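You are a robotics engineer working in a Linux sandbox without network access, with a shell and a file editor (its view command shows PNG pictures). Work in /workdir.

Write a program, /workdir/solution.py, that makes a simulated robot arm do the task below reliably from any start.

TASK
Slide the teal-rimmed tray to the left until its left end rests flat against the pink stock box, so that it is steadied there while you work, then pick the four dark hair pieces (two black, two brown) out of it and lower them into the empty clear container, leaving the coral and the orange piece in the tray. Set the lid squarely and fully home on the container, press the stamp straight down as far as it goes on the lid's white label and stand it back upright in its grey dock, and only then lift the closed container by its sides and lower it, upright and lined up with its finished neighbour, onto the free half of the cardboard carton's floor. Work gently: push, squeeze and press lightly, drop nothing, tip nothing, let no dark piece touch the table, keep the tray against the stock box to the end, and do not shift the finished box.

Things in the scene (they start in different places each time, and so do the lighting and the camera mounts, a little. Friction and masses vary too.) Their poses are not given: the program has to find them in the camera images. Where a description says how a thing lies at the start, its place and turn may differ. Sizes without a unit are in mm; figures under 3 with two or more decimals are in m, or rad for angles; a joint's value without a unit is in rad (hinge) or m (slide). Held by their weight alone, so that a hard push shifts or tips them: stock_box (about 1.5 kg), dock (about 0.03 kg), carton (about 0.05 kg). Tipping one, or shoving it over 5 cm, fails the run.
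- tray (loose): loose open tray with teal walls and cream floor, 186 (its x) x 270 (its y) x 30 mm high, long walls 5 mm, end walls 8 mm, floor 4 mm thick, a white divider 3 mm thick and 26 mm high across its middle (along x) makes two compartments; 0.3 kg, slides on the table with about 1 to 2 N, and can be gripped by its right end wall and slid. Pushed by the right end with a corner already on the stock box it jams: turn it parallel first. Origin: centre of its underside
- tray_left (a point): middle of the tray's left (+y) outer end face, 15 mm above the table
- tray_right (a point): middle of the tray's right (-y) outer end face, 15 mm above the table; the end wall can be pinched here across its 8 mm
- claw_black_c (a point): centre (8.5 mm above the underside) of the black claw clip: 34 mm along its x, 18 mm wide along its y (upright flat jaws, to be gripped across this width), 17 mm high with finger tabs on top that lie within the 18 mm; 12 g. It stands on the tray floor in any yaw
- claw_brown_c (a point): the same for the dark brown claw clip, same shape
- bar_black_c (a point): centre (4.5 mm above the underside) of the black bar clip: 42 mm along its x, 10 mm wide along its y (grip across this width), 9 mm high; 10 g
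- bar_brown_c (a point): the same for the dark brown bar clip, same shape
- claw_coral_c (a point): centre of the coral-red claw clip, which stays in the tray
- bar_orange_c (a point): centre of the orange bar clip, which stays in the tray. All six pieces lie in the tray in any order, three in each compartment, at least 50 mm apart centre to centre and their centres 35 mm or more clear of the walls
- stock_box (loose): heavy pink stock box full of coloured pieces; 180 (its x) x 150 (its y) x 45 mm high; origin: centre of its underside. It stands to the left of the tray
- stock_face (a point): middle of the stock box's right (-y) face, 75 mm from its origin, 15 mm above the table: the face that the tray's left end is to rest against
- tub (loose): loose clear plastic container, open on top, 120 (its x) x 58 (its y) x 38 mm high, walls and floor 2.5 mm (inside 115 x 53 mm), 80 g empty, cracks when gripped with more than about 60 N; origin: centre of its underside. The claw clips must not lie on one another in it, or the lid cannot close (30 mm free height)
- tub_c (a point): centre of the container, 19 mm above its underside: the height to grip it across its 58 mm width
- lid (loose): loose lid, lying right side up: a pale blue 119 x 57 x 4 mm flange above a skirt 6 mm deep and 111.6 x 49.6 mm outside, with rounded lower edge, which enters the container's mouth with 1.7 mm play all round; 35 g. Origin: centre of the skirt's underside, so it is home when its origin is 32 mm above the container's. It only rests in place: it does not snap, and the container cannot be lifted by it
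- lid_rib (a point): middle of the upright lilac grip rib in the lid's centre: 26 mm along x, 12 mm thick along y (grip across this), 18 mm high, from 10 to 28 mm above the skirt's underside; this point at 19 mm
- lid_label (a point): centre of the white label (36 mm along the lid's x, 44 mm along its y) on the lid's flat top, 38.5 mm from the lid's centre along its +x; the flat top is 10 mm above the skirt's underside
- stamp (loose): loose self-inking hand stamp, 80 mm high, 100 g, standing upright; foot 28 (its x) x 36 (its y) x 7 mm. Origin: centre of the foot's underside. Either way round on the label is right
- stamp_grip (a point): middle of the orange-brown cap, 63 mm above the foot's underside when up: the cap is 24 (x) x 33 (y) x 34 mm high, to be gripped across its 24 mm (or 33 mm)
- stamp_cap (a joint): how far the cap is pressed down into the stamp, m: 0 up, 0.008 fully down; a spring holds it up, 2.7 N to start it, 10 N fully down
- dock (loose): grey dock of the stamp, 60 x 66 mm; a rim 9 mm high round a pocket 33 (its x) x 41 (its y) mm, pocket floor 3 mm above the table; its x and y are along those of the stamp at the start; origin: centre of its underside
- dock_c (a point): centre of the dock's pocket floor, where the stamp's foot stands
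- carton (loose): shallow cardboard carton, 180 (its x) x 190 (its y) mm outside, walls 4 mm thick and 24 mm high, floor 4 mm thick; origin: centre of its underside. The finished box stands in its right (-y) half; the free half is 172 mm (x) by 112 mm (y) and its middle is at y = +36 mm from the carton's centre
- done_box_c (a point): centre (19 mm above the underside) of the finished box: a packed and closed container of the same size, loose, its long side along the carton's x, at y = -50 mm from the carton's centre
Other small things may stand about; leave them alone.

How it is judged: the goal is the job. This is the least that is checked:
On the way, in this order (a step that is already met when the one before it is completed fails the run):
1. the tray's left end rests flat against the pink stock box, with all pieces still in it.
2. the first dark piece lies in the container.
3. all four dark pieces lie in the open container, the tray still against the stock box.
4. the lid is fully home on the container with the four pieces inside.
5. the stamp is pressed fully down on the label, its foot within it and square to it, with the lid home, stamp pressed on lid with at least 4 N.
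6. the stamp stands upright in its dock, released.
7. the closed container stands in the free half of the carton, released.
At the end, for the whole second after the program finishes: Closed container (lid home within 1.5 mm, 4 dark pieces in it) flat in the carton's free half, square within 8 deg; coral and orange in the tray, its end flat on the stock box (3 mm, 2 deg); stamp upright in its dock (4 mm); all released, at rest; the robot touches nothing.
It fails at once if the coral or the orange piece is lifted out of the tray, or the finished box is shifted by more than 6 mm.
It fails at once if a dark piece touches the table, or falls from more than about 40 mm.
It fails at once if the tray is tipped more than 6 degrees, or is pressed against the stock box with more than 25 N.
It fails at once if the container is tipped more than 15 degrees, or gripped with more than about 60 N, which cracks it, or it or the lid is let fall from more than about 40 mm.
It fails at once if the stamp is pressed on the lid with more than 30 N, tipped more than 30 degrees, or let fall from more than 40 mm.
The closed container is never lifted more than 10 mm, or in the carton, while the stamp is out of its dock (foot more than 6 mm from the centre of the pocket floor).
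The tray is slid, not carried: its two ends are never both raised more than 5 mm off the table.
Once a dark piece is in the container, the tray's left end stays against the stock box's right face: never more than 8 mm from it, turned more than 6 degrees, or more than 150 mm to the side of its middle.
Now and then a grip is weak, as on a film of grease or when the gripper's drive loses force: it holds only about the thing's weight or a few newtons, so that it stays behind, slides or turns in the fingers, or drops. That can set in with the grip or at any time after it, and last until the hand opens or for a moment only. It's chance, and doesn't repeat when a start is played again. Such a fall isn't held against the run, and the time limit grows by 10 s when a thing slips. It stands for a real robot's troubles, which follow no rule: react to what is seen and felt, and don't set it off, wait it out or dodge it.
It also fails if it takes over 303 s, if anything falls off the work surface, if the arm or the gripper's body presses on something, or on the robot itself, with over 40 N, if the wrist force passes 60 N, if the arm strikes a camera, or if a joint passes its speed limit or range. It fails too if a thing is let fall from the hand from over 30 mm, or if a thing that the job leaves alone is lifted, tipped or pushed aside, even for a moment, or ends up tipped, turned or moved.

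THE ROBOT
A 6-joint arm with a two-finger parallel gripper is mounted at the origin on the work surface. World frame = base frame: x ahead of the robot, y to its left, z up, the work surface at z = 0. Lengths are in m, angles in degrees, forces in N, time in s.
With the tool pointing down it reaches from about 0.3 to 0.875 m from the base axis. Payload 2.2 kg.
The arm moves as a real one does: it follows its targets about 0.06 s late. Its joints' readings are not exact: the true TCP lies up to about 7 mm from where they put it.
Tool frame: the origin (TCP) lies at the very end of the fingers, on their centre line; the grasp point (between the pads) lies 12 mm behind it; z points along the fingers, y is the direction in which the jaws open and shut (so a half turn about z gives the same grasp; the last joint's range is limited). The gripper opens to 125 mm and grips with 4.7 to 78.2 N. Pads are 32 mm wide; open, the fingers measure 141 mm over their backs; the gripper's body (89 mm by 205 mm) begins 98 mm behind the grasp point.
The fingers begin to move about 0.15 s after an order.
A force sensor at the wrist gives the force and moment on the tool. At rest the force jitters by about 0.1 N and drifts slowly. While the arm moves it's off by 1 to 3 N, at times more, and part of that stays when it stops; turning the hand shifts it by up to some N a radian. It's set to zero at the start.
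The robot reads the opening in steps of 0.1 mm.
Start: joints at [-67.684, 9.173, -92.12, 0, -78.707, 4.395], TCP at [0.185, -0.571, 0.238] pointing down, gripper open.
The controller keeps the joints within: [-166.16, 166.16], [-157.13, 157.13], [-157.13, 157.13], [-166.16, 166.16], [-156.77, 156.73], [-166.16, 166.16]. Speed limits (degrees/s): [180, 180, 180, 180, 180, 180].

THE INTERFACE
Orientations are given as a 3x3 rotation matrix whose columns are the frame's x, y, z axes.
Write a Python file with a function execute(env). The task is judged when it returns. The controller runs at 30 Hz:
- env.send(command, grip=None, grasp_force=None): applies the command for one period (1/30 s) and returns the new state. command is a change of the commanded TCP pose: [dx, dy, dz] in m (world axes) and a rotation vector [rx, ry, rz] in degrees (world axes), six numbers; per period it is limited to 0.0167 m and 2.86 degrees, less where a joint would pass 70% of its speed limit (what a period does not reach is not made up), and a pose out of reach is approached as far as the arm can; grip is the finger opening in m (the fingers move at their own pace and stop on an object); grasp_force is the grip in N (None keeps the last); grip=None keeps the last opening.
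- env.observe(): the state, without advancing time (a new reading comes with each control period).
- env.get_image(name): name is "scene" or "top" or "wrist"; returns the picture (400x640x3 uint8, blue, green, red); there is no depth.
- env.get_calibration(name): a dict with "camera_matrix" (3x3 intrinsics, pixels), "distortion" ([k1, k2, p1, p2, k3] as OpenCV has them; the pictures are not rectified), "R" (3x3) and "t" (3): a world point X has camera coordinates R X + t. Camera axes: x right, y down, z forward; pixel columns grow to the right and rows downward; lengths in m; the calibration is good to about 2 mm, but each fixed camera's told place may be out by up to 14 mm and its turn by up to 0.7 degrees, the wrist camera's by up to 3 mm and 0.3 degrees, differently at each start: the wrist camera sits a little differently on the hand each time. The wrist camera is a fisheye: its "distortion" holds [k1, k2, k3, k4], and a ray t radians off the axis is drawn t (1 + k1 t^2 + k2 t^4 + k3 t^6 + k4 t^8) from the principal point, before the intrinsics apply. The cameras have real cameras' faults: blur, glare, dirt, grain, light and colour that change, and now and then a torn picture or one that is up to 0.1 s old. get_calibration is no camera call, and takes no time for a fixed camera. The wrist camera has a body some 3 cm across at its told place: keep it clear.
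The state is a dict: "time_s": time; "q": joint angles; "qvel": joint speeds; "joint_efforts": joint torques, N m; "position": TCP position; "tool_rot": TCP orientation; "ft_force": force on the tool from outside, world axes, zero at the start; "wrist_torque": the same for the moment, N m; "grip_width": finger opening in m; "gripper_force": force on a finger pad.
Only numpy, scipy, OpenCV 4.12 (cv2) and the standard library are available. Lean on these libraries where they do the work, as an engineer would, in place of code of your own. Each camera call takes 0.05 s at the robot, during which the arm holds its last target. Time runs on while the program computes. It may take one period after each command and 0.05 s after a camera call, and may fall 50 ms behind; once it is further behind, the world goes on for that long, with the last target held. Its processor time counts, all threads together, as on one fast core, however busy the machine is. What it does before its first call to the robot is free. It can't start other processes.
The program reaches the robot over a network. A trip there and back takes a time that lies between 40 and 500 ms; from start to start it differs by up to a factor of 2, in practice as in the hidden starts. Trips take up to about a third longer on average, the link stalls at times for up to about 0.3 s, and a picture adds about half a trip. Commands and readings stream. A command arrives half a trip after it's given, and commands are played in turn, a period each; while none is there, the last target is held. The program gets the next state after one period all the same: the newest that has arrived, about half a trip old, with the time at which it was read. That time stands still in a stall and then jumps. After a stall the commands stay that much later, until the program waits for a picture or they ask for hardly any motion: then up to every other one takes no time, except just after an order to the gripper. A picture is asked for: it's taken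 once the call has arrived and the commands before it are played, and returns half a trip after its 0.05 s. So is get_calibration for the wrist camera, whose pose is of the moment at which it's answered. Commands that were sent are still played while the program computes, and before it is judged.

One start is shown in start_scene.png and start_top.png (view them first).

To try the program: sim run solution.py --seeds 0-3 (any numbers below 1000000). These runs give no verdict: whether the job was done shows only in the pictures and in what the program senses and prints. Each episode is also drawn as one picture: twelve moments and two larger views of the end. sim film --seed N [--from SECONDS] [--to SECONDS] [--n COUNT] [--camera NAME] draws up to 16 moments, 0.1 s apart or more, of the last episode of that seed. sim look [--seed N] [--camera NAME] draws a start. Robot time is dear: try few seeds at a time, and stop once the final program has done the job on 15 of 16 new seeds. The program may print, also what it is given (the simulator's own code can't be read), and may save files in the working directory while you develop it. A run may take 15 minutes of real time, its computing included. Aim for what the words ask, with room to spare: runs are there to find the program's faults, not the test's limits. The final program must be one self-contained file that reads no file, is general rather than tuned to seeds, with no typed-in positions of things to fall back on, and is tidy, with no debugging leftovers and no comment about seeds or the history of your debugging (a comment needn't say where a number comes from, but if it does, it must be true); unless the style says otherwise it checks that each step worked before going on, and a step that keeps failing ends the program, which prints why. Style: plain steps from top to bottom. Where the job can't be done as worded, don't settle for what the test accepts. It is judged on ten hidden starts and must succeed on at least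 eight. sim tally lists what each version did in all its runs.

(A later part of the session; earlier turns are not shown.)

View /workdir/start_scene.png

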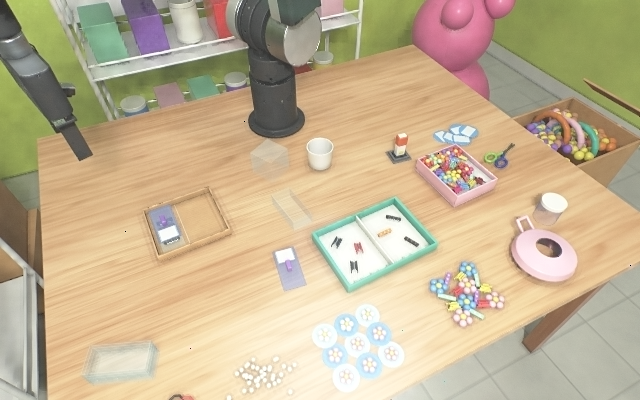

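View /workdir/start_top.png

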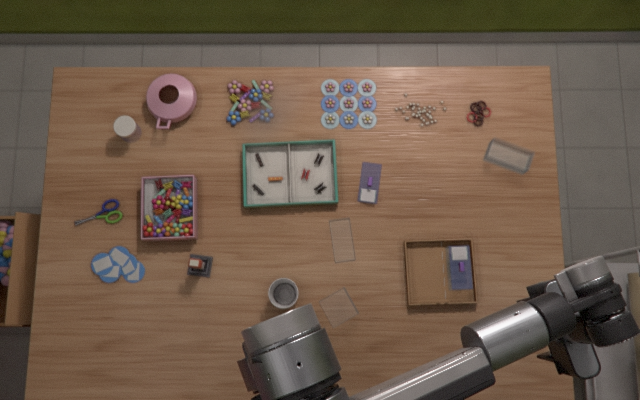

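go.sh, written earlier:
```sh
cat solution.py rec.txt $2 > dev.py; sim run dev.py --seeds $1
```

```bash
cd /workdir && cat solution.py | sed -n 1,520p
```

```bash
cd /workdir && cat solution.py | sed -n '521,$p'; cat go.sh rec.txt ed.py
```

```text
"""Pack four dark hair pieces into a container, close it, stamp it and put it in the carton.

The fixed cameras say roughly where things are, the wrist camera measures each one from straight
above, and heights are found by touch. Lengths are in m, angles in degrees, forces in N.
"""
from collections import deque
from dataclasses import dataclass, replace
from itertools import combinations, combinations_with_replacement, product

import cv2
import numpy as np
from scipy import ndimage, optimize
from scipy.spatial.transform import Rotation

MM = 0.001
REACH = (0.31, 0.86)


class StepFailed(Exception):
    """A step cannot be completed; the message says why."""


# ---------------------------------------------------------------- geometry

def rot(yaw):
    c, s = np.cos(np.radians(yaw)), np.sin(np.radians(yaw))
    return np.array([[c, -s], [s, c]])


def bearing(xy):
    return np.degrees(np.arctan2(xy[1], xy[0]))


def wrap(angle, period=360):
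    return (angle + period / 2) % period - period / 2


@dataclass(frozen=True)
class Shape:
    """An upright box, and how its colour differs from what lies round it."""
    name: str
    size: tuple     # along its x, y, z
    colour: str     # the colour measure that steps up on entering the outline
    step: float     # a step of this height is a clear edge
    clear: float = 0.45         # the least score at which the outline is believed
    doubt: float = 10 * MM      # how freely its apparent size may correct its height


TRAY = Shape("tray", (0.186, 0.270, 0.030), "teal", 0.15)
STOCK = Shape("stock box", (0.180, 0.150, 0.045), "rose", 0.10)
TUB = Shape("container", (0.120, 0.058, 0.038), "glass", 0.06, clear=0.65, doubt=4 * MM)
LID = Shape("lid", (0.119, 0.057, 0.004), "blue", 0.12)
DOCK = Shape("dock", (0.060, 0.066, 0.003), "grey", 0.25)
CAP_TOP = Shape("stamp", (0.0175, 0.026, 0.0), "white", 0.15, doubt=2 * MM)
CLAW = Shape("claw clip", (0.034, 0.018, 0.012), "dark", 0.4, clear=0.35, doubt=0.0)
BAR = Shape("bar clip", (0.042, 0.010, 0.008), "dark", 0.4, clear=0.35, doubt=0.0)

SKIRT = 0.006           # underside of the lid's flange when the lid lies on the table
TUB_RIM = 0.038         # the same when the lid is home
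LID_TOP = 0.042
TUB_FLOOR = 0.0025
TRAY_FLOOR = 0.004
CARTON_FLOOR = 0.004
DOCK_FLOOR = 0.003
STAMP_HEIGHT = 0.080


@dataclass(frozen=True, eq=False)
class Thing:
    """A shape at a place: z is its underside, score (up to 1) how well its outline was seen."""
    shape: Shape
    xy: np.ndarray
    yaw: float
    z: float = 0.0
    score: float = 0.0

    @property
    def clear(self):
        return self.score > self.shape.clear

    def point(self, x, y):
        return self.xy + rot(self.yaw) @ (x, y)

    def local(self, points):
        return (points - self.xy) @ rot(self.yaw)

    def distance(self, points):
        """How far points lie outside the footprint; negative inside."""
        return (np.abs(self.local(points)) - np.array(self.shape.size[:2]) / 2).max(axis=-1)

    def outline(self, count=24, extent=1.0):
        """Points along the four sides (4 x count x 2) and the sides' normals (4 x 1 x 2)."""
        normals = np.array([[[1, 0]], [[-1, 0]], [[0, 1]], [[0, -1]]])
        along = np.linspace(-extent, extent, count)[:, None] * normals[..., ::-1]
        turn = rot(self.yaw).T
        return self.xy + ((normals + along) * self.shape.size[:2] / 2) @ turn, normals @ turn


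# ---------------------------------------------------------------- vision

MIDDLE = np.s_[60:250:3, 170:470:3]     # the part of a picture that shows mostly table


def blue_of_wood(blue, light):
    """The blue that bare table has at each pixel's brightness; taking it off cancels the grain."""
    blue, bright = blue[MIDDLE], light[MIDDLE]
    tint = blue - bright
    wood = (np.abs(tint - np.median(tint)) < 0.12) & (bright > np.median(bright) - 0.5)
    if not wood.any():
        return light
    blue, bright = (np.percentile(v[wood], (3, 15, 35, 60, 85)) for v in (blue, bright))
    rises = np.clip(np.diff(blue), np.diff(bright), 5 * np.diff(bright))
    tints = blue[0] + np.append(0, np.cumsum(rises)) - bright
    return light + np.interp(light, bright, tints).astype(np.float32)


def colour_measures(image):
    """Named measures of colour. They are logarithmic, so their steps hardly depend on the light."""
    b, g, r = cv2.split(np.log(cv2.GaussianBlur(image.astype(np.float32), (0, 0), 0.6) + 12))
    blue, pink = b - blue_of_wood(b, (g + r) / 2), (b + r) / 2 - g
    glass = blue + pink - 0.3 * g
    if np.median(image[MIDDLE][..., 1]) > 251:
        # On a burnt-out table a clear wall is a faint dip in green, which dark things would swamp.
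        glass = b - 4 * g
        dark = cv2.dilate(np.uint8(image[..., 1] < 190), np.ones((7, 7))) > 0
        glass[dark] = np.median(glass[MIDDLE]) + 0.05
    return {"blue": blue, "pink": pink, "rose": blue + pink, "glass": glass, "grey": blue - (r + g) / 2,
            "green": g - r, "teal": g - r + blue / 2, "red": r - (b + g) / 2, "white": g, "dark": -g}


class View:
    """A picture with the pose of the camera that took it. Hidden pixels are NaN."""

    def __init__(self, image, calibration, fisheye=False):
        self.K, self.distortion, self.R, self.t = (
            np.array(calibration[key], float) for key in ("camera_matrix", "distortion", "R", "t"))
        self.centre = -self.R.T @ self.t
        self.fisheye = fisheye
        self.colours = colour_measures(image)

    def hide(self, mask):
        for values in self.colours.values():
            values[mask] = np.nan

    def project(self, points):
        in_camera = points.reshape(-1, 1, 3) @ self.R.T + self.t
        lens = cv2.fisheye if self.fisheye else cv2
        pixels = lens.projectPoints(in_camera, np.zeros(3), np.zeros(3), self.K, self.distortion)[0]
        return pixels.reshape(*points.shape[:-1], 2)

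    def pixels(self, xy, z):
        return self.project(np.concatenate([xy, np.broadcast_to(z, xy[..., :1].shape)], axis=-1))

    def sample(self, colour, xy, z):
        """The colour measure at world points."""
        at = np.moveaxis(self.pixels(xy, z), -1, 0)[::-1]
        return ndimage.map_coordinates(self.colours[colour], at, order=1, cval=np.nan)

    def plan(self, colour, centre, reach, z, cell):
        """The colour measure on a square of a level plane; rows run along x, columns along y."""
        block = 4
        count = 2 * int(np.ceil(reach / cell / block))
        ticks = (np.arange(count) - (count - 1) / 2) * cell * block
        pixels = self.pixels(centre + grid(ticks, ticks), z).astype(np.float32)
        pixels = cv2.resize(pixels, None, fx=block, fy=block)
        return cv2.remap(self.colours[colour], pixels, None, cv2.INTER_LINEAR, borderValue=np.nan)


def grid(xs, ys):
    return np.stack(np.meshgrid(xs, ys, indexing="ij"), axis=-1)


def search(view, shape, centre, radius, yaws, z, cell, count=1):
    """The best few places within radius of centre where the shape's outline shows."""
    half = np.array(shape.size[:2]) / 2 / cell
    top_scale = (view.centre[2] - z) / (view.centre[2] - z - shape.size[2])
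    plan = view.plan(shape.colour, centre, (radius + np.hypot(*half) * cell) * top_scale, z, cell)
    middle = (len(plan) - 1) / 2
    ticks = np.arange(-int(radius / cell), int(radius / cell) + 1, dtype=np.float32)
    places = grid(ticks, ticks)
    outside = np.linalg.norm(places, axis=-1) * cell > radius
    found = []
    for yaw in yaws:
        turn = cv2.getRotationMatrix2D((middle, middle), -float(yaw), 1)
        turned = cv2.warpAffine(plan, turn, plan.shape, borderValue=np.nan)
        eye = (view.centre[:2] - centre) @ rot(yaw) / cell
        sides = []
        for axis in (0, 1):
            rise = np.tanh(2 * np.gradient(turned, axis=axis) / shape.step)
            length = int(2 * half[1 - axis]) | 1
            rise = cv2.blur(cv2.patchNaNs(rise, 0), (1, length) if axis else (length, 1))
            for sign in (1, -1):
                # A side that faces the camera ends at its lower edge, any other at its upper edge.
                side = places + np.float32(sign * half * np.eye(2)[axis] - eye)
                side *= np.where(sign * side[..., axis, None] > 0, np.float32(top_scale), 1)
                side += np.float32(eye + middle)
                sides.append(-sign * cv2.remap(rise, side[..., 1], side[..., 0], cv2.INTER_LINEAR))
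        score = (np.mean(sides, axis=0) + np.min(sides, axis=0)) / 2
        score[outside] = -1
        for _ in range(count):
            _, best, _, (j, i) = cv2.minMaxLoc(score)
            found.append(Thing(shape, centre + rot(yaw) @ places[i, j] * cell, yaw, z, best))
            cv2.circle(score, (j, i), int(2 * half.min()), -1, -1)
    kept = []
    for thing in sorted(found, key=lambda thing: -thing.score):
        if all(other.distance(thing.xy) > half.min() * cell for other in kept):
            kept.append(thing)
    return kept[:count]


def edge_steps(view, thing, width):
    """The colour step across the outline (4 x count); NaN where it is hidden."""
    points, normals = thing.outline(extent=0.9)
    facing = np.sum((view.centre[:2] - points) * normals, axis=-1, keepdims=True) > 0
    z = thing.z + np.where(facing, 0, thing.shape.size[2])
    pair = np.array([points - width * normals, points + width * normals])
    inside, outside = view.sample(thing.shape.colour, pair, z)
    return (inside - outside) / thing.shape.step


def refine(view, thing):
    """Fit an outline closely; its apparent size corrects its height."""
    lever = np.radians(max(thing.shape.size) / 2)

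    def moved(p):
        return replace(thing, xy=thing.xy + p[:2] * MM, yaw=thing.yaw + p[2] * MM / lever,
                       z=thing.z + p[3] * thing.shape.doubt / 3)

    def cost(p, width):
        return -np.nansum(np.arcsinh(edge_steps(view, moved(p), width))) + 0.2 * p[3] ** 2

    p = np.zeros(4)
    for width in (2.0, 0.9):
        simplex = p + np.vstack([np.zeros(4), width * np.eye(4)])
        p = optimize.minimize(cost, p, args=(width * MM,), method="Nelder-Mead", options=dict(
            initial_simplex=simplex, xatol=0.08, fatol=0.2, maxfev=120)).x
    steps = np.ma.masked_invalid(np.tanh(edge_steps(view, moved(p), 1.5 * MM)))
    sides = steps.mean(axis=1)[steps.count(axis=1) >= 6]
    return replace(moved(p), score=(sides.mean() + sides.min()) / 2 if len(sides) >= 3 else 0.0)


def measure(view, guess, radius, turn):
    """Where a thing is that lies within radius and +-turn of a guess."""
    size = max(guess.shape.size)
    cell = np.clip(size / 70, 1.0 * MM, 3.0 * MM)
    steps = int(np.ceil(turn / np.degrees(3 * cell / size)))
    yaws = guess.yaw + np.linspace(-turn, turn, 2 * steps + 1)
    return refine(view, search(view, guess.shape, guess.xy, radius, yaws, guess.z, cell)[0])


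def patch(view, thing, colour, z, extent=0.7, count=21):
    """The visible values of a colour measure over a thing's footprint, scaled by extent."""
    ticks = np.linspace(-extent, extent, count) / 2
    points = thing.xy + (grid(ticks, ticks) * thing.shape.size[:2]) @ rot(thing.yaw).T
    values = view.sample(colour, points, z)
    return values[np.isfinite(values)] if np.isfinite(values).any() else np.zeros(1)


def likeness(view, thing):
    """How well the inside of an outline suits its shape; 1 at best."""
    def stands_out(colour, z):
        middle = np.percentile(patch(view, thing, colour, z, 0.45), 92)
        return np.tanh((middle - np.median(patch(view, thing, colour, z, 2.0))) / 0.15)

    if thing.shape is TUB:      # nothing in it but the plain table
        return -np.tanh(np.std(patch(view, thing, "blue", 0.02)) / 0.1)
    if thing.shape is LID:      # the lilac rib
        return stands_out("pink", 0.025)
    if thing.shape is DOCK:     # the stamp's cap, on a base that is darker than the table
        base = np.percentile(patch(view, thing, "dark", 0.0, 0.9), 70)
        darker = base - np.median(patch(view, thing, "dark", 0.0, 2.5))
        return (stands_out("red", 0.065) + np.tanh(darker / 0.3)) / 2
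    return 0.0


def candidates(view, shape, turn, known=()):
    """Likely places of a shape in reach ahead of the arm, best first, clear of the known things."""
    step = np.clip(0.55 / max(shape.size), 3, 7)
    found = search(view, shape, np.array([REACH[1] / 2, 0.0]), 0.72 * REACH[1],
                   np.arange(-turn, turn + 1, step), 0.0, 3 * MM, count=12)
    found = [replace(thing, score=thing.score + 0.5 * likeness(view, thing)) for thing in found
             if REACH[0] < np.linalg.norm(thing.xy) < REACH[1] and abs(bearing(thing.xy)) < 70
             and all(other.distance(thing.xy) > 0.02 for other in known)]
    return sorted(found, key=lambda thing: -thing.score)


def facing_label(view, lid):
    """The lid with its +x towards the label."""
    label = grid(np.linspace(0.024, 0.053, 8), np.linspace(-0.018, 0.018, 8)) @ rot(lid.yaw).T
    ahead, behind = (np.ma.median(np.ma.masked_invalid(
        view.sample("white", lid.xy + sign * label, lid.z + LID.size[2]))) for sign in (1, -1))
    return replace(lid, yaw=wrap(lid.yaw + (180 if behind > ahead else 0)))


def is_coloured(view, piece, tray):
    """Whether a piece in the tray is the coral or the orange one."""
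    # The light's own tint shows on the tray's floor, wherever that is not burnt out.
    red, light = (patch(view, tray, colour, TRAY_FLOOR, 0.88, 60) for colour in ("red", "white"))
    neutral = np.median(red[light <= max(np.log(225), np.percentile(light, 10))])
    redder = np.percentile(patch(view, piece, "red", piece.z + 0.008, 1.0), 88) - neutral
    darker = (np.percentile(patch(view, piece, "dark", piece.z + 0.008, 0.8), 65)
              - np.median(patch(view, piece, "dark", piece.z, 3.0)))
    return redder > 0.48 * max(darker, 0.2)


def darkness(view, piece):
    """How much darker a piece is than what lies beside its two darker sides."""
    points, normals = piece.outline(count=10)
    beside = np.ma.masked_invalid(view.sample("dark", points + 7 * MM * normals, piece.z))
    inside = np.percentile(patch(view, piece, "dark", piece.z + 0.008, 0.8), 65)
    darker = np.sort(inside - np.ma.median(beside, axis=1).compressed())
    return darker[:2].mean() if len(darker) >= 3 else 0.0


def dark_pieces(view, centre, radius, z, count=1):
    """The pieces within radius of centre that are darker than what they lie on, clearest first."""
    found = []
    for shape in (CLAW, BAR):
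        for piece in search(view, shape, centre, radius, range(-90, 90, 6), z, 1.2 * MM, count):
            if darkness(view, piece) > 0.15:
                piece = refine(view, piece)
                contrast = np.tanh(darkness(view, piece) / 0.5)
                found.append(replace(piece, score=(piece.score + contrast) / 2))
    kept = []
    for piece in sorted(found, key=lambda piece: -piece.score):
        body = np.vstack([*piece.outline()[0], piece.xy])
        if piece.clear and all(other.distance(body).min() > -3 * MM for other in kept):
            kept.append(piece)
    return kept


# ---------------------------------------------------------------- the robot

RATE = 30
LOOK_HEIGHT = 0.10      # of the fingertips: clear of everything on the table
WRIST = 150             # how far the hand may turn from the arm's own bearing
HAND_ROW = 262          # the hand fills the wrist picture from this row down
CREEP = 3 * MM          # per second, when contact with something rigid is due
BRISK = 12 * MM         # per second, when it is only possible
GIVE = 0.15 * MM        # the arm yields less than this per newton
DOWN = np.array([0.0, 0.0, -1.0])


class Robot:
    """The arm with its tool pointing down. position and yaw are the commanded ones."""

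    def __init__(self, env):
        self.env = env
        self.lens = env.get_calibration("wrist")
        self.state = env.observe()
        self.recent = deque([self.state], maxlen=6)
        self.opening, self.squeeze = 0.125, 10.0
        self.held_width = self.lost_at = None
        self.touches = []
        tool, camera = np.array(self.state["tool_rot"]), np.array(self.lens["R"]).T
        self.camera_turn = tool.T @ camera
        self.camera_place = tool.T @ (-camera @ self.lens["t"] - self.state["position"])
        # Before its first move the arm rests off its target, so the target is read after one.
        self.adopt_pose()
        self.move(z=self.position[2] + 0.01)
        self.wait(1.0)
        self.adopt_pose()

    def mean(self, key):
        return np.mean([state[key] for state in self.recent], axis=0)

    def adopt_pose(self):
        self.position = self.mean("position")
        ahead = bearing(self.position)
        self.yaw = ahead + wrap(bearing(self.mean("tool_rot")[:, 0]) - ahead)

    def step(self, shift=(0.0, 0.0, 0.0), turn=0.0):
        self.state = self.env.send([*shift, 0.0, 0.0, turn], self.opening, self.squeeze)
        self.position = self.position + shift
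        self.yaw += turn
        if self.state["time_s"] > self.recent[-1]["time_s"]:
            self.recent.append(self.state)
        if self.held_width and self.state["grip_width"] < self.held_width - 4 * MM:
            self.held_width, self.lost_at = None, np.array(self.recent[0]["position"][:2])

    def wait(self, seconds, until=lambda: False):
        for _ in range(int(seconds * RATE)):
            self.step()
            if until():
                return True
        return False

    def settle(self):
        """Wait until the readings show the arm at rest at its target."""
        def errors():
            return [np.linalg.norm(state["position"] - self.position) for state in self.recent]
        if not self.wait(1.3, lambda: max(errors()) < 0.8 * MM) and min(errors()) > 2 * MM:
            self.adopt_pose()

    def move(self, xy=None, z=None, yaw=None, speed=0.3):
        """A smooth move at a mean speed; what is not given stays as it is.

        It is straight, unless it is so long that it has to swing round the arm's base.
        """
        goal = np.append(self.position[:2] if xy is None else xy, self.position[2] if z is None else z)
        shift, turn = goal - self.position, 0.0 if yaw is None else yaw - self.yaw
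        length, swing = np.linalg.norm(shift), bearing(goal) - bearing(self.position)
        if length < 0.05 * MM and abs(turn) < 0.05:
            return
        seconds = max(0.4, 2.6 * np.sqrt(length), length / speed, abs(turn) / 52, abs(turn - swing) / 65)
        ramp = np.minimum(np.linspace(0, 1, int(seconds * RATE) + 2), 0.36) / 0.36
        pace = np.sin(np.minimum(ramp, ramp[::-1]) * np.pi / 2)[1:-1] ** 2
        start, start_yaw = self.position, self.yaw
        radii = np.linalg.norm([start[:2], goal[:2]], axis=1)
        for share in np.cumsum(pace) / pace.sum():
            target = start + share * shift
            if length > 0.35:
                target[:2] *= np.interp(share, (0, 1), radii) / np.linalg.norm(target[:2])
            self.step(target - self.position, start_yaw + share * turn - self.yaw)

    def nearest_yaw(self, xy, yaw):
        """Of the two hand yaws that give this grip, the nearer one that the wrist can reach."""
        options = wrap(yaw, 180) + np.array([-180, 0, 180])
        options = options[np.abs(options - bearing(xy)) < WRIST]
        return options[np.argmin(np.abs(options - self.yaw))]

    def feel(self, direction, distance, force=1.5, brisk=0.0, rest=None):
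        """Creep along until something pushes back; False if nothing does within distance.

        brisk is the first part of the way, where no contact is due. rest is the force reading when
        nothing pushes. The target never runs far ahead of the reported place, which bounds the
        force on a rigid thing however late the readings come.
        """
        if rest is None:
            self.settle()
            rest = self.mean("ft_force")
        start = self.position
        for tick in range(int(RATE * (1.5 + 2 * distance / CREEP))):
            gone, sent = (self.state["position"] - start) @ direction, (self.position - start) @ direction
            if min((rest - self.recent[i]["ft_force"]) @ direction for i in (-1, -2)) > force:
                self.step(direction * (gone - sent))
                return True
            if gone > distance:
                break
            speed = np.clip(CREEP + 4 * (brisk - sent), CREEP, BRISK)
            lead = 0.4 * (BRISK if gone < brisk else CREEP) + 0.5 * MM + force * GIVE
            self.step(direction * np.clip(gone + lead - sent, 0, speed / RATE * min(1, (tick + 1) / 5)))
        return False

    def touch_down(self, z, doubt):
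        """Lower through free air, then creep, to a contact within doubt of fingertip height z."""
        self.lift_to(min(z + doubt, self.position[2]))
        return self.feel(DOWN, self.position[2] - z + doubt + 2 * MM)

    def set_down(self, z, doubt, force=2.0, rest=None):
        """Like touch_down, but feeling for obstacles all the way."""
        way = self.position[2] - z
        return self.feel(DOWN, way + 0.014, force, way - doubt, rest)

    def touch_level(self, height, doubt):
        """Touch a surface of known height to learn where the table is; False if it is not there."""
        touched = self.touch_down(self.table(self.position[:2]) + height, doubt)
        if touched:
            self.touches.append(self.position - (0, 0, height))
        return touched

    def table(self, xy):
        """The height that the arm reports for the table at xy, from the touches made nearby."""
        if not self.touches:
            return 0.0
        touches = np.array(self.touches)
        weights = (np.linalg.norm(touches[:, :2] - xy, axis=1) + 0.02) ** -3
        return np.average(touches[:, 2], weights=weights)

    def close_on(self, width, force, play=3 * MM):
        """Close gently on a thing of about this width; whether one is firmly held."""
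        self.squeeze = force
        shut = max(width - play - 6 * MM, 0.0)
        while self.opening > shut:
            self.opening = max(self.opening - 1.5 * MM, shut)
            self.step()
        self.wait(0.2)
        firm = self.wait(1.2, lambda: self.state["gripper_force"] > 0.5 * force
                         and np.ptp([state["grip_width"] for state in self.recent]) < 0.25 * MM)
        self.lost_at = self.position[:2]
        found = self.state["grip_width"]
        self.held_width = found if firm and abs(found - width) < play else None
        return self.holding()

    def holding(self):
        self.settle()
        return self.held_width is not None

    def open_to(self, opening):
        self.held_width = None
        for order in np.linspace(self.state["grip_width"], opening, 6):
            self.opening = order
            self.step()
        self.wait(1.2, lambda: abs(self.state["grip_width"] - opening) < 0.6 * MM)

    def lift_to(self, z):
        """Straight up or down, so softly that the arm does not sway into things beside it."""
        self.move(z=z, speed=max(np.sqrt(abs(z - self.position[2])) / 4.3, MM))

    def look(self, frames=1):
        """A wrist picture with the hand masked out."""
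        self.settle()
        image = np.median([self.env.get_image("wrist") for _ in range(frames)], axis=0)
        tool, tip = Rotation.from_matrix(self.mean("tool_rot")).as_matrix(), self.mean("position")
        R = (tool @ self.camera_turn).T
        view = View(image, dict(self.lens, R=R, t=-R @ (tip + tool @ self.camera_place)), True)
        hidden = np.zeros(image.shape[:2], np.uint8)
        hidden[HAND_ROW:] = 1
        for side in (1, -1):
            across = side * (self.state["grip_width"] / 2 + np.array([-0.002, 0.013]))
            finger = np.array(list(product((-0.019, 0.019), across, (0.002, -0.1))))
            pixels = view.project(tip + finger @ tool.T).astype(np.int32)
            cv2.fillConvexPoly(hidden, cv2.convexHull(pixels), 1)
        view.hide(hidden > 0)
        return view

    def look_down_on(self, xy, yaw=None, frames=1, height=LOOK_HEIGHT):
        """A wrist picture with the camera straight above xy."""
        yaw = np.clip(self.yaw if yaw is None else yaw, bearing(xy) - WRIST, bearing(xy) + WRIST)
        tip = xy - rot(yaw) @ (self.camera_place[:2] * (1, -1))
```

```text
        tip *= np.clip(np.linalg.norm(tip), REACH[0] + 0.02, REACH[1]) / np.linalg.norm(tip)
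        if self.position[2] < LOOK_HEIGHT:
            self.lift_to(LOOK_HEIGHT)
        self.move(tip, height, yaw)
        return self.look(frames)


# ---------------------------------------------------------------- finding things

VIEWPOINTS = ((0, 0), (0.01, 0), (0, 0.05), (-0.02, -0.05), (-0.06, 0), (-0.03, 0.09))


def locate(robot, guess, radius=0.045, turn=10, yaw=None):
    """Measure a thing with the wrist camera until two clear views agree, or four faint ones.

    None if they never do. The viewpoint shifts to get away from glare and dirt on the lens.
    """
    fits = []
    period = 360 if guess.shape is LID else 180
    for tried, offset in enumerate(VIEWPOINTS):
        if tried == 4 and not fits:
            break
        eye = guess.xy + rot(robot.yaw if yaw is None else yaw) @ offset
        view = robot.look_down_on(eye, yaw, frames=2 if guess.shape is TUB else 1)
        fit = measure(view, guess, radius, turn)
        if fit.score < 0.75 * fit.shape.clear:
            continue
        fits.append(facing_label(view, fit) if guess.shape is LID else fit)
        if fit.clear:
            guess = replace(guess, xy=fit.xy)
        for pool, needed, spread in (([f for f in fits if f.clear], 2, 1.5 * MM), (fits, 4, 3 * MM)):
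            for one in pool:
                group = [f for f in pool if np.linalg.norm(f.xy - one.xy) < spread
                         and abs(wrap(f.yaw - one.yaw, period)) < 2]
                if len(group) >= needed:
                    twist = np.mean([wrap(f.yaw - one.yaw, period) for f in group])
                    return replace(one, xy=np.median([f.xy for f in group], axis=0), yaw=one.yaw + twist)
    return None


def relocate(robot, thing, radius=0.03, turn=15):
    found = locate(robot, thing, radius, turn)
    if found is None:
        raise StepFailed(f"the {thing.shape.name} cannot be seen where it should be")
    return found


def find(robot, fixed_views, shape, turn, known, yaw=0):
    """Try the fixed cameras' best candidates in turn until the wrist camera confirms one."""
    guesses = {}
    for rank, view in product(range(3), fixed_views):
        if rank == 0:
            guesses[view] = candidates(view, shape, turn, known)
        for guess in guesses[view][rank:rank + 1]:
            found = locate(robot, guess, yaw=yaw)
            if found and all(other.distance(found.xy) > 0.02 for other in known):
                return found
    raise StepFailed(f"the {shape.name} was not found")


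def sight_lid(robot, guess, radius, turn, yaw=None):
    """One look for a lid whose height is not known."""
    view = robot.look_down_on(guess.xy, yaw)
    fits = [measure(view, replace(guess, z=z), radius, turn) for z in (SKIRT, 0.022, TUB_RIM)]
    return max(fits, key=lambda fit: fit.score)


def calibrate_camera(robot, box):
    """Correct the camera's place on the hand, so that a thing stays put when the hand turns."""
    rows, places, heights = [], [], []
    for yaw in bearing(box.xy) + np.array([-45, 35, 115, 75, -5, -85]):
        fit = measure(robot.look_down_on(box.xy, yaw), box, 0.02, 4)
        if fit.clear:
            rows.append(np.hstack([np.eye(2), rot(yaw) * (1, -1)]))
            places.append(fit.xy)
            heights.append(fit.z)
        for three in combinations(range(len(rows)), 3):
            A, b = np.vstack([rows[i] for i in three]), np.hstack([places[i] for i in three])
            solution = np.linalg.lstsq(A, b, rcond=None)[0]
            if np.abs(A @ solution - b).max() < 0.7 * MM:
                robot.camera_place -= [*solution[2:], TUB_RIM - np.median(heights)]
                return replace(box, xy=solution[:2], yaw=wrap(box.yaw, 180), z=TUB_RIM)
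    raise StepFailed("the wrist camera's views of the finished box do not agree")


def find_finished_box(robot, fixed_views):
    """Of the two lids, the finished box's is the one that lies high."""
    for view in fixed_views:
        lids = candidates(view, LID, 90)[:3]
        lids[:2] = sorted(lids[:2], key=lambda lid: np.linalg.norm(lid.xy - robot.position[:2]))
        for guess in lids:
            fit = sight_lid(robot, guess, 0.06, 10, bearing(guess.xy) - 45)
            if fit.clear and fit.z > (SKIRT + TUB_RIM) / 2:
                return fit
    raise StepFailed("the finished box was not found")


def touch_rim(robot, tub):
    """Touch the container's long walls from above, which gives the table's height there."""
    robot.opening = TUB.size[1] - 0.0105
    robot.move(tub.xy, TUB_RIM + 0.02, robot.nearest_yaw(tub.xy, tub.yaw))
    if not robot.touch_level(TUB_RIM, 9 * MM):
        raise StepFailed("the container's rim was not felt where it was seen")
    robot.lift_to(LOOK_HEIGHT)


# ---------------------------------------------------------------- the tray

FLUSH = (TRAY.size[1] + STOCK.size[1]) / 2      # centre to centre when the tray rests on the box
HANDLE = (0.0, -TRAY.size[1] / 2 + 0.004)       # middle of the tray's right end wall


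def plan_slide(tray, stock, obstacles):
    """Tray poses that lead to just short of the stock box, parallel to it, past the obstacles."""
    start = np.append(stock.local(tray.xy), tray.yaw - stock.yaw)
    end = -FLUSH - 5 * MM

    def pose(p):
        return replace(tray, xy=stock.point(*p[:2]), yaw=stock.yaw + p[2])

    def cost(path):
        total = 0.02 * abs(path[-1][0])
        for a, b in zip([start, *path], path):
            rim = np.array([pose(p).outline()[0] for p in np.linspace(a, b, 7)])
            total += sum(max(0, 0.02 - other.distance(rim).min()) ** 2 for other in obstacles) * 50
            total += max(0, 4 * MM - stock.distance(rim).min()) * 10 + 0.1 * MM
        return total

    paths = []
    for side in np.arange(-3, 4) * 0.015:
        last = (side, end, 0)
        paths.append([last])
        for first, second in combinations_with_replacement(np.linspace(start[1], end, 4)[:3], 2):
            paths.append([(side, second, 0), last])
            paths.append([(start[0], first, start[2]), (side, second, 0), last])
    return [pose(p) for p in min(paths, key=cost)]


def slide_tray(robot, tray, stock, obstacles):
    for _ in range(4):
        path = plan_slide(tray, stock, obstacles)
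        handle = tray.point(*HANDLE)
        robot.opening = 0.019
        robot.move(handle, 0.055, tray.yaw)
        robot.lift_to(robot.table(handle) + 0.015)
        felt = False
        if robot.close_on(0.008, 15):
            for pose in path:
                robot.move(pose.point(*HANDLE), yaw=pose.yaw, speed=0.06)
            # The first stretch shows the sliding friction, so that the box can be told from it.
            left = np.append(rot(stock.yaw)[:, 1], 0)
            felt = (robot.feel(left, 2 * MM, force=6.0)
                    or robot.feel(left, 7 * MM, force=2.2, rest=robot.mean("ft_force")))
            tray = path[-1]
        robot.open_to(0.019)

        tray = measure(robot.look_down_on(tray.xy), tray, 0.12, 15)
        if not tray.clear:
            tray = relocate(robot, tray, 0.1)
        gap = -stock.local(tray.point(0, TRAY.size[1] / 2))[1] - STOCK.size[1] / 2
        twist = tray.yaw - stock.yaw
        print(f"tray: {gap / MM:.1f} mm from the stock box, turned {twist:.1f} degrees")
        aside = stock.local(tray.xy)[0]
        if gap < (1.0 if felt else -1.0) * MM and abs(twist) < 1.0 and abs(aside) < 0.06:
            return tray
    raise StepFailed("the tray does not come to rest flat against the stock box")


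# ---------------------------------------------------------------- the pieces

SLOTS = {CLAW: (-0.0355, 0.0355), BAR: (-0.0105, 0.0105)}   # crosswise, a finger's room apart
HEADROOM = {CLAW: 0.011, BAR: 0.019}    # how high its underside may lie under the lid
FINGER = 0.008
PIECE_GRIP = 1.5 * MM   # fingertips above a held piece's underside
PIECE_CARRY = 0.046


def wall_distance(tray, points):
    """The least distance from points in the tray to its walls and divider."""
    x, y = np.abs(tray.local(points)).T
    return np.min([0.088 - x, 0.127 - y, y - 0.0015])


def pieces_in_tray(robot, tray, attempt):
    """The dark pieces in the tray; each attempt looks from another place, past glare and dirt."""
    view = robot.look_down_on(tray.point(0, (0, 0.05, -0.05)[attempt % 3]),
                              robot.nearest_yaw(tray.xy, tray.yaw))
    floor = np.median(patch(view, tray, "green", TRAY_FLOOR))
    found = [piece for piece in dark_pieces(view, tray.xy, 0.15, TRAY_FLOOR, count=10)
             if tray.distance(piece.xy) < -0.009 and not is_coloured(view, piece, tray)
             and np.median(patch(view, piece, "green", 0.012)) < floor + 0.08]
    # A dark spot by a wall is more likely a shadow, so it counts for less.
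    found = [replace(piece, score=piece.score - 0.25 * (wall_distance(tray, piece.xy) < 0.02))
             for piece in found]
    return sorted((piece for piece in found if piece.clear), key=lambda piece: -piece.score)


def inspect_tub(robot, tub):
    """The container, measured anew if it has moved, and the pieces seen in it."""
    view = robot.look_down_on(tub.xy)
    seen = measure(view, tub, 0.03, 8)
    if seen.clear and np.abs(seen.outline()[0] - tub.outline()[0]).max() > 2 * MM:
        tub = locate(robot, seen, 0.02) or tub
    pieces = dark_pieces(view, tub.xy, 0.06, TUB_FLOOR, count=5)
    return tub, [piece for piece in pieces if tub.distance(piece.xy) < -0.004 and piece.score > 0.45]


def finger_room(tray, xy, yaw, opening):
    """The least distance from the open fingers to the tray's walls and divider."""
    across = opening / 2 + np.linspace(0, FINGER, 4)
    points = xy + grid(np.linspace(-0.016, 0.016, 12), np.append(across, -across)) @ rot(yaw).T
    return max(wall_distance(tray, points), tray.distance(points).min())


def free_slot(shape, tub, packed):
    """The place in the container where a piece and the fingers overlap least with the others."""
    half = shape.size[1] / 2
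    xs = np.arange(-0.0545 + half + FINGER, 0.0546 - half - FINGER, 0.5 * MM)
    cost = 0.1 * np.abs(xs[:, None] - SLOTS[shape]).min(axis=1)
    for other in packed:
        span = tub.local(other.outline()[0])[..., 0]
        for reach in (half, half + FINGER):
            cost += np.maximum(np.minimum(xs + reach, span.max()) - np.maximum(xs - reach, span.min()), 0)
    return Thing(shape, tub.point(xs[np.argmin(cost)], 0), tub.yaw + 90)


def plan_grip(piece, tray):
    """The hand's place, yaw and opening: across the piece if there is room, else end to end."""
    for turn, width in ((0, piece.shape.size[1]), (90, piece.shape.size[0])):
        yaw = piece.yaw + turn
        slides = (0, 3, -3) if turn == 0 else (0, 5, -5, 10, -10, 14, -14)
        for slide, play in product(slides, (0.012, 0.006)):
            xy = piece.xy + rot(yaw) @ (slide * MM, 0)
            if finger_room(tray, xy, yaw, width + play) > 2 * MM:
                return xy, yaw, width + play
    raise StepFailed("a dark piece lies where the fingers have no room to grip it")


def pick_piece(robot, guess, tray, disturbed):
    """Lift a dark piece; its shape by the width felt, or None if it did not come up.

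    Once the pieces are disturbed they may lie close together, and the fingers feel their way down.
    """
    for aside in (0, 0.05):
        view = robot.look_down_on(guess.point(0, aside), robot.nearest_yaw(guess.xy, guess.yaw))
        found = dark_pieces(view, guess.xy, 0.012, guess.z)
        if found and not (tray.distance(guess.xy) < 0 and is_coloured(view, found[0], tray)):
            break
    else:
        return None
    piece = found[0] if found[0].score > 0.7 * guess.score else guess
    xy, yaw, opening = plan_grip(piece, tray)
    robot.opening = opening
    robot.move(xy, yaw=robot.nearest_yaw(xy, yaw))
    if disturbed:
        robot.lift_to(robot.table(xy) + PIECE_CARRY)
        if robot.feel(DOWN, PIECE_CARRY - 0.011, force=2.0, brisk=PIECE_CARRY - 0.012):
            return None
    unknown = np.linalg.norm(np.array(robot.touches)[:, :2] - xy, axis=1).min()
    if unknown > (0.15 if piece.shape is CLAW else 0.06):
        robot.touch_level(piece.z, 1.2 * MM + 0.011 * unknown)
    robot.lift_to(robot.table(xy) + piece.z + PIECE_GRIP)
    if opening > CLAW.size[0]:
        # Gripped end to end, it is only drawn clear of the wall for the next attempt.
        robot.close_on(piece.shape.size[0], 6)
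        away = max((rot(yaw) @ (sign * 0.016, 0) for sign in (1, -1)),
                   key=lambda shift: finger_room(tray, xy + shift, yaw, opening))
        robot.move(xy + away, speed=0.03)
    elif robot.close_on((CLAW.size[1] + BAR.size[1]) / 2, 8, play=5.5 * MM):
        robot.lift_to(robot.table(xy) + PIECE_CARRY)
        if robot.holding():
            return min((CLAW, BAR), key=lambda shape: abs(shape.size[1] - robot.held_width))
    robot.open_to(opening)
    return None


def place_piece(robot, shape, tub, packed):
    """Lower the held piece into the container and let go; where it lies, or None if it was lost."""
    for attempt in range(3):
        slot, table = free_slot(shape, tub, packed), robot.table(tub.xy)
        robot.move(slot.xy, table + PIECE_CARRY, robot.nearest_yaw(slot.xy, slot.yaw), speed=0.2)
        if not robot.holding():
            return None
        floor = table + TUB_FLOOR + PIECE_GRIP
        robot.set_down(floor, 2 * MM)
        # At a second try it may rest on a neighbour, as long as the lid can still close over it.
        if not robot.held_width or robot.position[2] - floor < (HEADROOM[shape] if attempt else 5 * MM):
            robot.open_to(shape.size[1] + 3 * MM)
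            return slot
        print("pieces: one met something on its way down")
        tub, seen = inspect_tub(robot, tub)
        packed = seen if len(seen) >= len(packed) else packed
    raise StepFailed("a piece cannot be lowered to the container's floor")


def pack_pieces(robot, tray, tub):
    waiting, packed, disturbed = [], [], False
    for attempt in range(10):
        waiting = waiting or pieces_in_tray(robot, tray, attempt)[:4 - len(packed)]
        # The claw clips go in first, at the two ends, so that they cannot lie on anything.
        waiting.sort(key=lambda piece: (piece.shape is CLAW, piece.score))
        shape = pick_piece(robot, waiting.pop(), tray, disturbed) if waiting else None
        if shape is None:
            print("pieces: none came up")
            waiting, disturbed = [], True
            continue
        placed = place_piece(robot, shape, tub, packed)
        tub, seen = inspect_tub(robot, tub)
        if len(seen) > len(packed):
            packed = seen[:len(packed) + 1]
        elif placed:
            packed.append(placed)
        else:
            print("pieces: one slipped out on the way")
            view = robot.look_down_on(robot.lost_at)
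            waiting = [stray for stray in dark_pieces(view, robot.lost_at, 0.12, 0.0, count=6)
                       if stray.score > 0.55 and min(tray.distance(stray.xy), tub.distance(stray.xy)) > 0]
            waiting, disturbed = waiting[:1], True
        print(f"pieces: {len(packed)} in the container, {len(seen)} seen there")
        if len(packed) == 4:
            return tub
    raise StepFailed(f"only {len(packed)} of the four dark pieces could be put in the container")


# ---------------------------------------------------------------- the lid

RIB = 0.012
RIB_OPENING = RIB + 0.016
LID_CARRY = 0.070
LID_GRIP = 2 * MM       # fingertips above the held lid's top


def pick_lid(robot, lid):
    """Lift the lid by its rib; whether it came up."""
    # Where the wrist's range allows, the label goes to the far end, like the finished box's.
    yaw = bearing(lid.xy) + wrap(lid.yaw - bearing(lid.xy))
    if abs(yaw - bearing(lid.xy)) > WRIST + 10:
        yaw = robot.nearest_yaw(lid.xy, yaw)
    robot.opening = RIB_OPENING
    robot.move(lid.xy, LOOK_HEIGHT, yaw)
    z, doubt = (SKIRT, 4 * MM) if lid.z < SKIRT + 2 * MM else (lid.z, 12 * MM)
    if robot.touch_down(robot.table(lid.xy) + z + LID.size[2], doubt):
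        robot.lift_to(robot.position[2] + LID_GRIP)
        if robot.close_on(RIB, 12):
            robot.lift_to(robot.table(lid.xy) + LID_CARRY)
            if robot.holding():
                return True
    robot.open_to(RIB_OPENING)
    return False


def press_lid(robot, top):
    """Press the lid with the open fingers, either side of its rib; whether it is down at top."""
    felt = robot.feel(DOWN, 0.018, force=3.0)
    proud = robot.position[2] - top
    print(f"lid: its top is {proud / MM:.1f} mm above home")
    return felt and abs(proud) < 1.2 * MM


def close_container(robot, lid, tub, floor=0.0):
    """Set the lid home on the container, which stands at height floor; the lid as it then lies."""
    for _ in range(4):
        last_seen = lid.xy
        if pick_lid(robot, lid):
            if tub.distance(lid.xy) < 0.03:
                # The lid was on or against the container, and may have moved it.
                tub = locate(robot, tub, 0.03, 15, robot.nearest_yaw(tub.xy, tub.yaw + 90)) or tub
            top = robot.table(tub.xy) + floor + LID_TOP
            robot.move(tub.xy, top - LID_TOP + LID_CARRY, wrap(tub.yaw, 180), speed=0.15)
            if robot.holding():
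                robot.set_down(top + LID_GRIP, SKIRT + 1 * MM, force=3.0)
                robot.open_to(RIB_OPENING)
                if press_lid(robot, top):
                    return relocate(robot, Thing(LID, tub.xy, tub.yaw, floor + TUB_RIM))
                last_seen = tub.xy
            else:
                last_seen = robot.lost_at
        print("lid: not home, looking for it again")
        lid = relocate(robot, sight_lid(robot, replace(lid, xy=last_seen), 0.09, 90))
    raise StepFailed("the lid does not go home on the container")


# ---------------------------------------------------------------- the stamp

CAP = 0.024
CAP_OPENING = CAP + 0.016
CAP_TRAVEL = 0.008
STAMP_GRIP = 0.051      # fingertips above the held stamp's foot
STAMP_CARRY = 0.075     # the foot clears the lid's rib and the stock box
LABEL = (0.0385, 0.0)


def sight_stamp(robot, xy, z, radius=0.03):
    """The stamp standing upright near xy, its foot at height z; None if it is not there."""
    robot.lift_to(max(robot.position[2], z + STAMP_HEIGHT + 0.017))
    view = robot.look_down_on(xy, height=z + STAMP_HEIGHT + 0.017)
    stamp = measure(view, Thing(CAP_TOP, xy, 0.0, z + STAMP_HEIGHT), radius, 90)
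    return replace(stamp, z=z) if stamp.clear else None


def grip_stamp(robot, foot):
    """Grip the cap of the stamp that stands under the hand with its foot at this height."""
    robot.open_to(CAP_OPENING)
    robot.lift_to(robot.table(robot.position[:2]) + foot + STAMP_GRIP)
    return robot.close_on(CAP, 25)


def fetch_stamp(robot, xy, lid):
    """Find the stamp near xy and grip it; the stamp as it stood."""
    for _ in range(3):
        stamp = sight_stamp(robot, xy, LID_TOP if lid.distance(xy) < 0 else DOCK_FLOOR, 0.06)
        if stamp is not None:
            robot.opening = CAP_OPENING
            robot.move(stamp.xy, yaw=robot.nearest_yaw(stamp.xy, stamp.yaw + 90))
            if grip_stamp(robot, stamp.z):
                return stamp
            robot.open_to(CAP_OPENING)
    raise StepFailed("the stamp is not standing where it can be gripped")


def stand_stamp(robot, xy, yaw, z, lid):
    """Carry the held stamp to xy and lower it until its foot touches; the force before it did."""
    for _ in range(3):
        robot.lift_to(STAMP_CARRY + STAMP_GRIP)
        if robot.holding():
            robot.move(xy, yaw=robot.nearest_yaw(xy, yaw + 90), speed=0.2)
        if robot.holding():
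            robot.lift_to(robot.table(xy) + z + STAMP_GRIP + 0.018)
            robot.settle()
            rest = robot.mean("ft_force")
            if robot.set_down(robot.table(xy) + z + STAMP_GRIP, 3 * MM, 2.5, rest) and robot.holding():
                return rest
        print("stamp: it slipped out of the fingers")
        place = robot.position[:2] if robot.holding() else robot.lost_at
        robot.open_to(CAP_OPENING)
        fetch_stamp(robot, place, lid)
    raise StepFailed("the stamp keeps slipping out of the fingers")


def press_stamp(robot, lid):
    rest = stand_stamp(robot, lid.point(*LABEL), lid.yaw, LID_TOP, lid)
    for _ in range(3):
        top = robot.position[2]
        # The spring takes 10 N fully down, so more than that means that the cap is at its stop.
        if robot.feel(DOWN, CAP_TRAVEL + 3 * MM, force=12.5, rest=rest):
            travel = top - robot.position[2]
            robot.step(DOWN * 12.5 * GIVE)
            robot.wait(0.7)
            force = (robot.mean("ft_force") - rest)[2]
            print(f"stamp: pressed {travel / MM:.1f} mm with {force:.1f} N")
            if travel > CAP_TRAVEL - 2 * MM:
                robot.lift_to(top)
                return
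        print("stamp: the press did not reach the stop, gripping it anew")
        robot.lift_to(robot.position[2] + CAP_TRAVEL)
        grip_stamp(robot, LID_TOP)
    raise StepFailed("the stamp cannot be pressed fully down")


def dock_stamp(robot, home, lid):
    for _ in range(3):
        stand_stamp(robot, home.xy, home.yaw, DOCK_FLOOR, lid)
        robot.open_to(CAP_OPENING)
        stamp = sight_stamp(robot, home.xy, DOCK_FLOOR)
        if stamp is not None:
            off = np.linalg.norm(stamp.xy - home.xy)
            print(f"stamp: stands {off / MM:.1f} mm from where it stood")
            if off < 2.8 * MM and abs(wrap(stamp.yaw - home.yaw, 180)) < 7:
                return
        fetch_stamp(robot, home.xy, lid)
    raise StepFailed("the stamp does not stand in its dock")


# ---------------------------------------------------------------- the carton

BOX_GRIP = 0.007        # fingertips above the held container's underside
BOX_CARRY = 0.060       # its underside clears the carton's wall even if it slides in the grip
NEXT_PLACE = (0.0, 0.086)       # middle of the free half, from the finished box


def lift_container(robot, rise):
    """Raise the gripped container; whether its lid was seen to come up with the hand."""
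    z = robot.position[2] - BOX_GRIP + TUB_RIM
    before = refine(robot.look(), Thing(LID, robot.position[:2], robot.yaw, z))
    robot.lift_to(robot.position[2] + rise)
    after = refine(robot.look(), replace(before, z=before.z + rise))
    return robot.holding() and abs(after.z - before.z - rise) < 5 * MM and after.score > before.score / 2


def recover_container(robot, lid, goal):
    """Find a dropped container and see that its lid is home; the lid, and the height it stands at."""
    lid = relocate(robot, sight_lid(robot, replace(lid, xy=robot.lost_at), 0.12, 45))
    floor = CARTON_FLOOR if np.linalg.norm(lid.xy - goal) < 0.045 else 0.0
    top = robot.table(lid.xy) + floor + LID_TOP
    robot.opening = RIB_OPENING
    robot.move(lid.xy, yaw=robot.nearest_yaw(lid.xy, lid.yaw))
    robot.lift_to(top + 0.012 + max(lid.z - floor - TUB_RIM, 0))
    if not press_lid(robot, top):
        robot.lift_to(LOOK_HEIGHT)
        lid = close_container(robot, lid, Thing(TUB, lid.xy, lid.yaw, floor), floor)
    robot.lift_to(LOOK_HEIGHT)
    return lid, floor


def carton_container(robot, lid, finished):
    goal, wide = finished.point(*NEXT_PLACE), TUB.size[1] + 0.012
    floor = 0.0
    for _ in range(4):
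        robot.opening = wide
        robot.move(lid.xy, LOOK_HEIGHT, robot.nearest_yaw(lid.xy, lid.yaw))
        robot.lift_to(robot.table(lid.xy) + floor + BOX_GRIP)
        if robot.close_on(TUB.size[1], 18) and lift_container(robot, BOX_CARRY - floor):
            robot.move(goal, yaw=robot.nearest_yaw(goal, finished.yaw), speed=0.12)
            floor = CARTON_FLOOR
        if robot.holding():
            robot.set_down(robot.table(robot.position[:2]) + floor + BOX_GRIP, 4 * MM, force=3.0)
        dropped = not robot.holding()
        robot.open_to(wide)
        if dropped:
            print("container: it slipped out of the fingers")
            lid, floor = recover_container(robot, lid, goal)
        else:
            lid = relocate(robot, Thing(LID, robot.position[:2], robot.yaw, floor + TUB_RIM))
        off, twist = finished.local(lid.xy) - NEXT_PLACE, wrap(lid.yaw - finished.yaw, 180)
        print(f"container: {np.linalg.norm(off) / MM:.1f} mm and {twist:.1f} degrees from its place")
        if np.linalg.norm(off) < 6 * MM and abs(twist) < 3:
            return
    raise StepFailed("the container does not stand in its place in the carton")


# ---------------------------------------------------------------- the job

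def do_job(env):
    fixed_views = [View(np.median([env.get_image(name) for _ in range(3)], axis=0),
                        env.get_calibration(name)) for name in ("top", "scene")]
    robot = Robot(env)

    # 1. Find everything.
    finished = calibrate_camera(robot, find_finished_box(robot, fixed_views))
    lid = replace(find(robot, fixed_views, LID, 90, [finished], yaw=45), z=SKIRT)
    tub = find(robot, fixed_views, TUB, 30, [finished, lid])
    touch_rim(robot, tub)
    dock = find(robot, fixed_views, DOCK, 45, [finished, lid, tub])
    stock = find(robot, fixed_views, STOCK, 18, [])
    tray = find(robot, fixed_views, TRAY, 18, [])

    # 2. Slide the tray against the stock box.
    tray = slide_tray(robot, tray, stock, [dock, tub, lid])

    # 3. Move the dark pieces into the container.
    tub = pack_pieces(robot, tray, tub)

    # 4. Set the lid on it.
    lid = close_container(robot, lid, locate(robot, tub, 0.012, 6, yaw=0) or tub)

    # 5. Stamp the label, and stand the stamp back in its dock.
    home = fetch_stamp(robot, dock.xy, lid)
    press_stamp(robot, lid)
    dock_stamp(robot, home, lid)

    # 6. Put the container in the carton.
    carton_container(robot, lid, finished)


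def execute(env):
    try:
        do_job(env)
        print("Done.")
    except StepFailed as failure:
        print(f"Stopped: {failure}.")
cat solution.py rec.txt $2 > dev.py; sim run dev.py --seeds $1

# ======== development recorder (not part of the solution)
import pickle as _pk, builtins as _b, traceback as _tb
_D=dict(log=[],views=[],ev=[]); _E=[None]
def _t(): return _D['log'][-1][1]['time_s'] if _D['log'] else 0
def print(*a): _b.print('%6.1f'%_t(),*a)
_vi=View.__init__
def _init(self,image,cal,fisheye=False):
    _vi(self,image,cal,fisheye); self.rec=dict(t=_t(),im=image.astype(np.uint8),cal=cal,fish=fisheye,fits=[]); _D['views'].append(self.rec)
View.__init__=_init
_rf=refine
def refine(view,thing,*a,**k):
    r=_rf(view,thing,*a,**k); view.rec['fits'].append((r.shape.name,r.xy,r.yaw,r.z,float(r.score))); return r
_st=Robot.step
def _step(self,*a,**k):
    _st(self,*a,**k); _D['log'].append((np.r_[self.position,self.yaw,self.opening,self.squeeze,self.held_width or 0],self.state)); _E[0]=self
Robot.step=_step
def _wrap(n):
    f=globals()[n]
    def g(*a,**k):
        _D['ev'].append((_t(),n)); return f(*a,**k)
    globals()[n]=g
for _n in 'calibrate_camera find touch_rim slide_tray pack_pieces pick_piece place_piece close_container fetch_stamp press_stamp dock_stamp carton_container'.split(): _wrap(_n)
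_ex=execute
def execute(env):
    try: _ex(env)
    except Exception: _b.print(_tb.format_exc())
    finally:
        key='%05d'%(abs(_D['views'][0]['cal']['t'][0]*1e8)%1e5)
        _b.print('KEY',key,'cam',(_E[0].camera_place*1e3).round(1),'touch',(np.array(_E[0].touches)*1e3).round(1).tolist())
        _pk.dump(_D,open(f'd/r{key}.pkl','wb'))
class Ed:
    def __enter__(s): s.s=open('solution.py').read(); return s
    def __exit__(s,t,*a):
        if t is None: open('solution.py','w').write(s.s)
    def r(s,a,b):
        assert s.s.count(a)==1,(s.s.count(a),a); s.s=s.s.replace(a,b)
    def between(s,a,b,new):
        i=s.s.index(a);j=s.s.index(b,i); s.s=s.s[:i]+new+s.s[j:]
```

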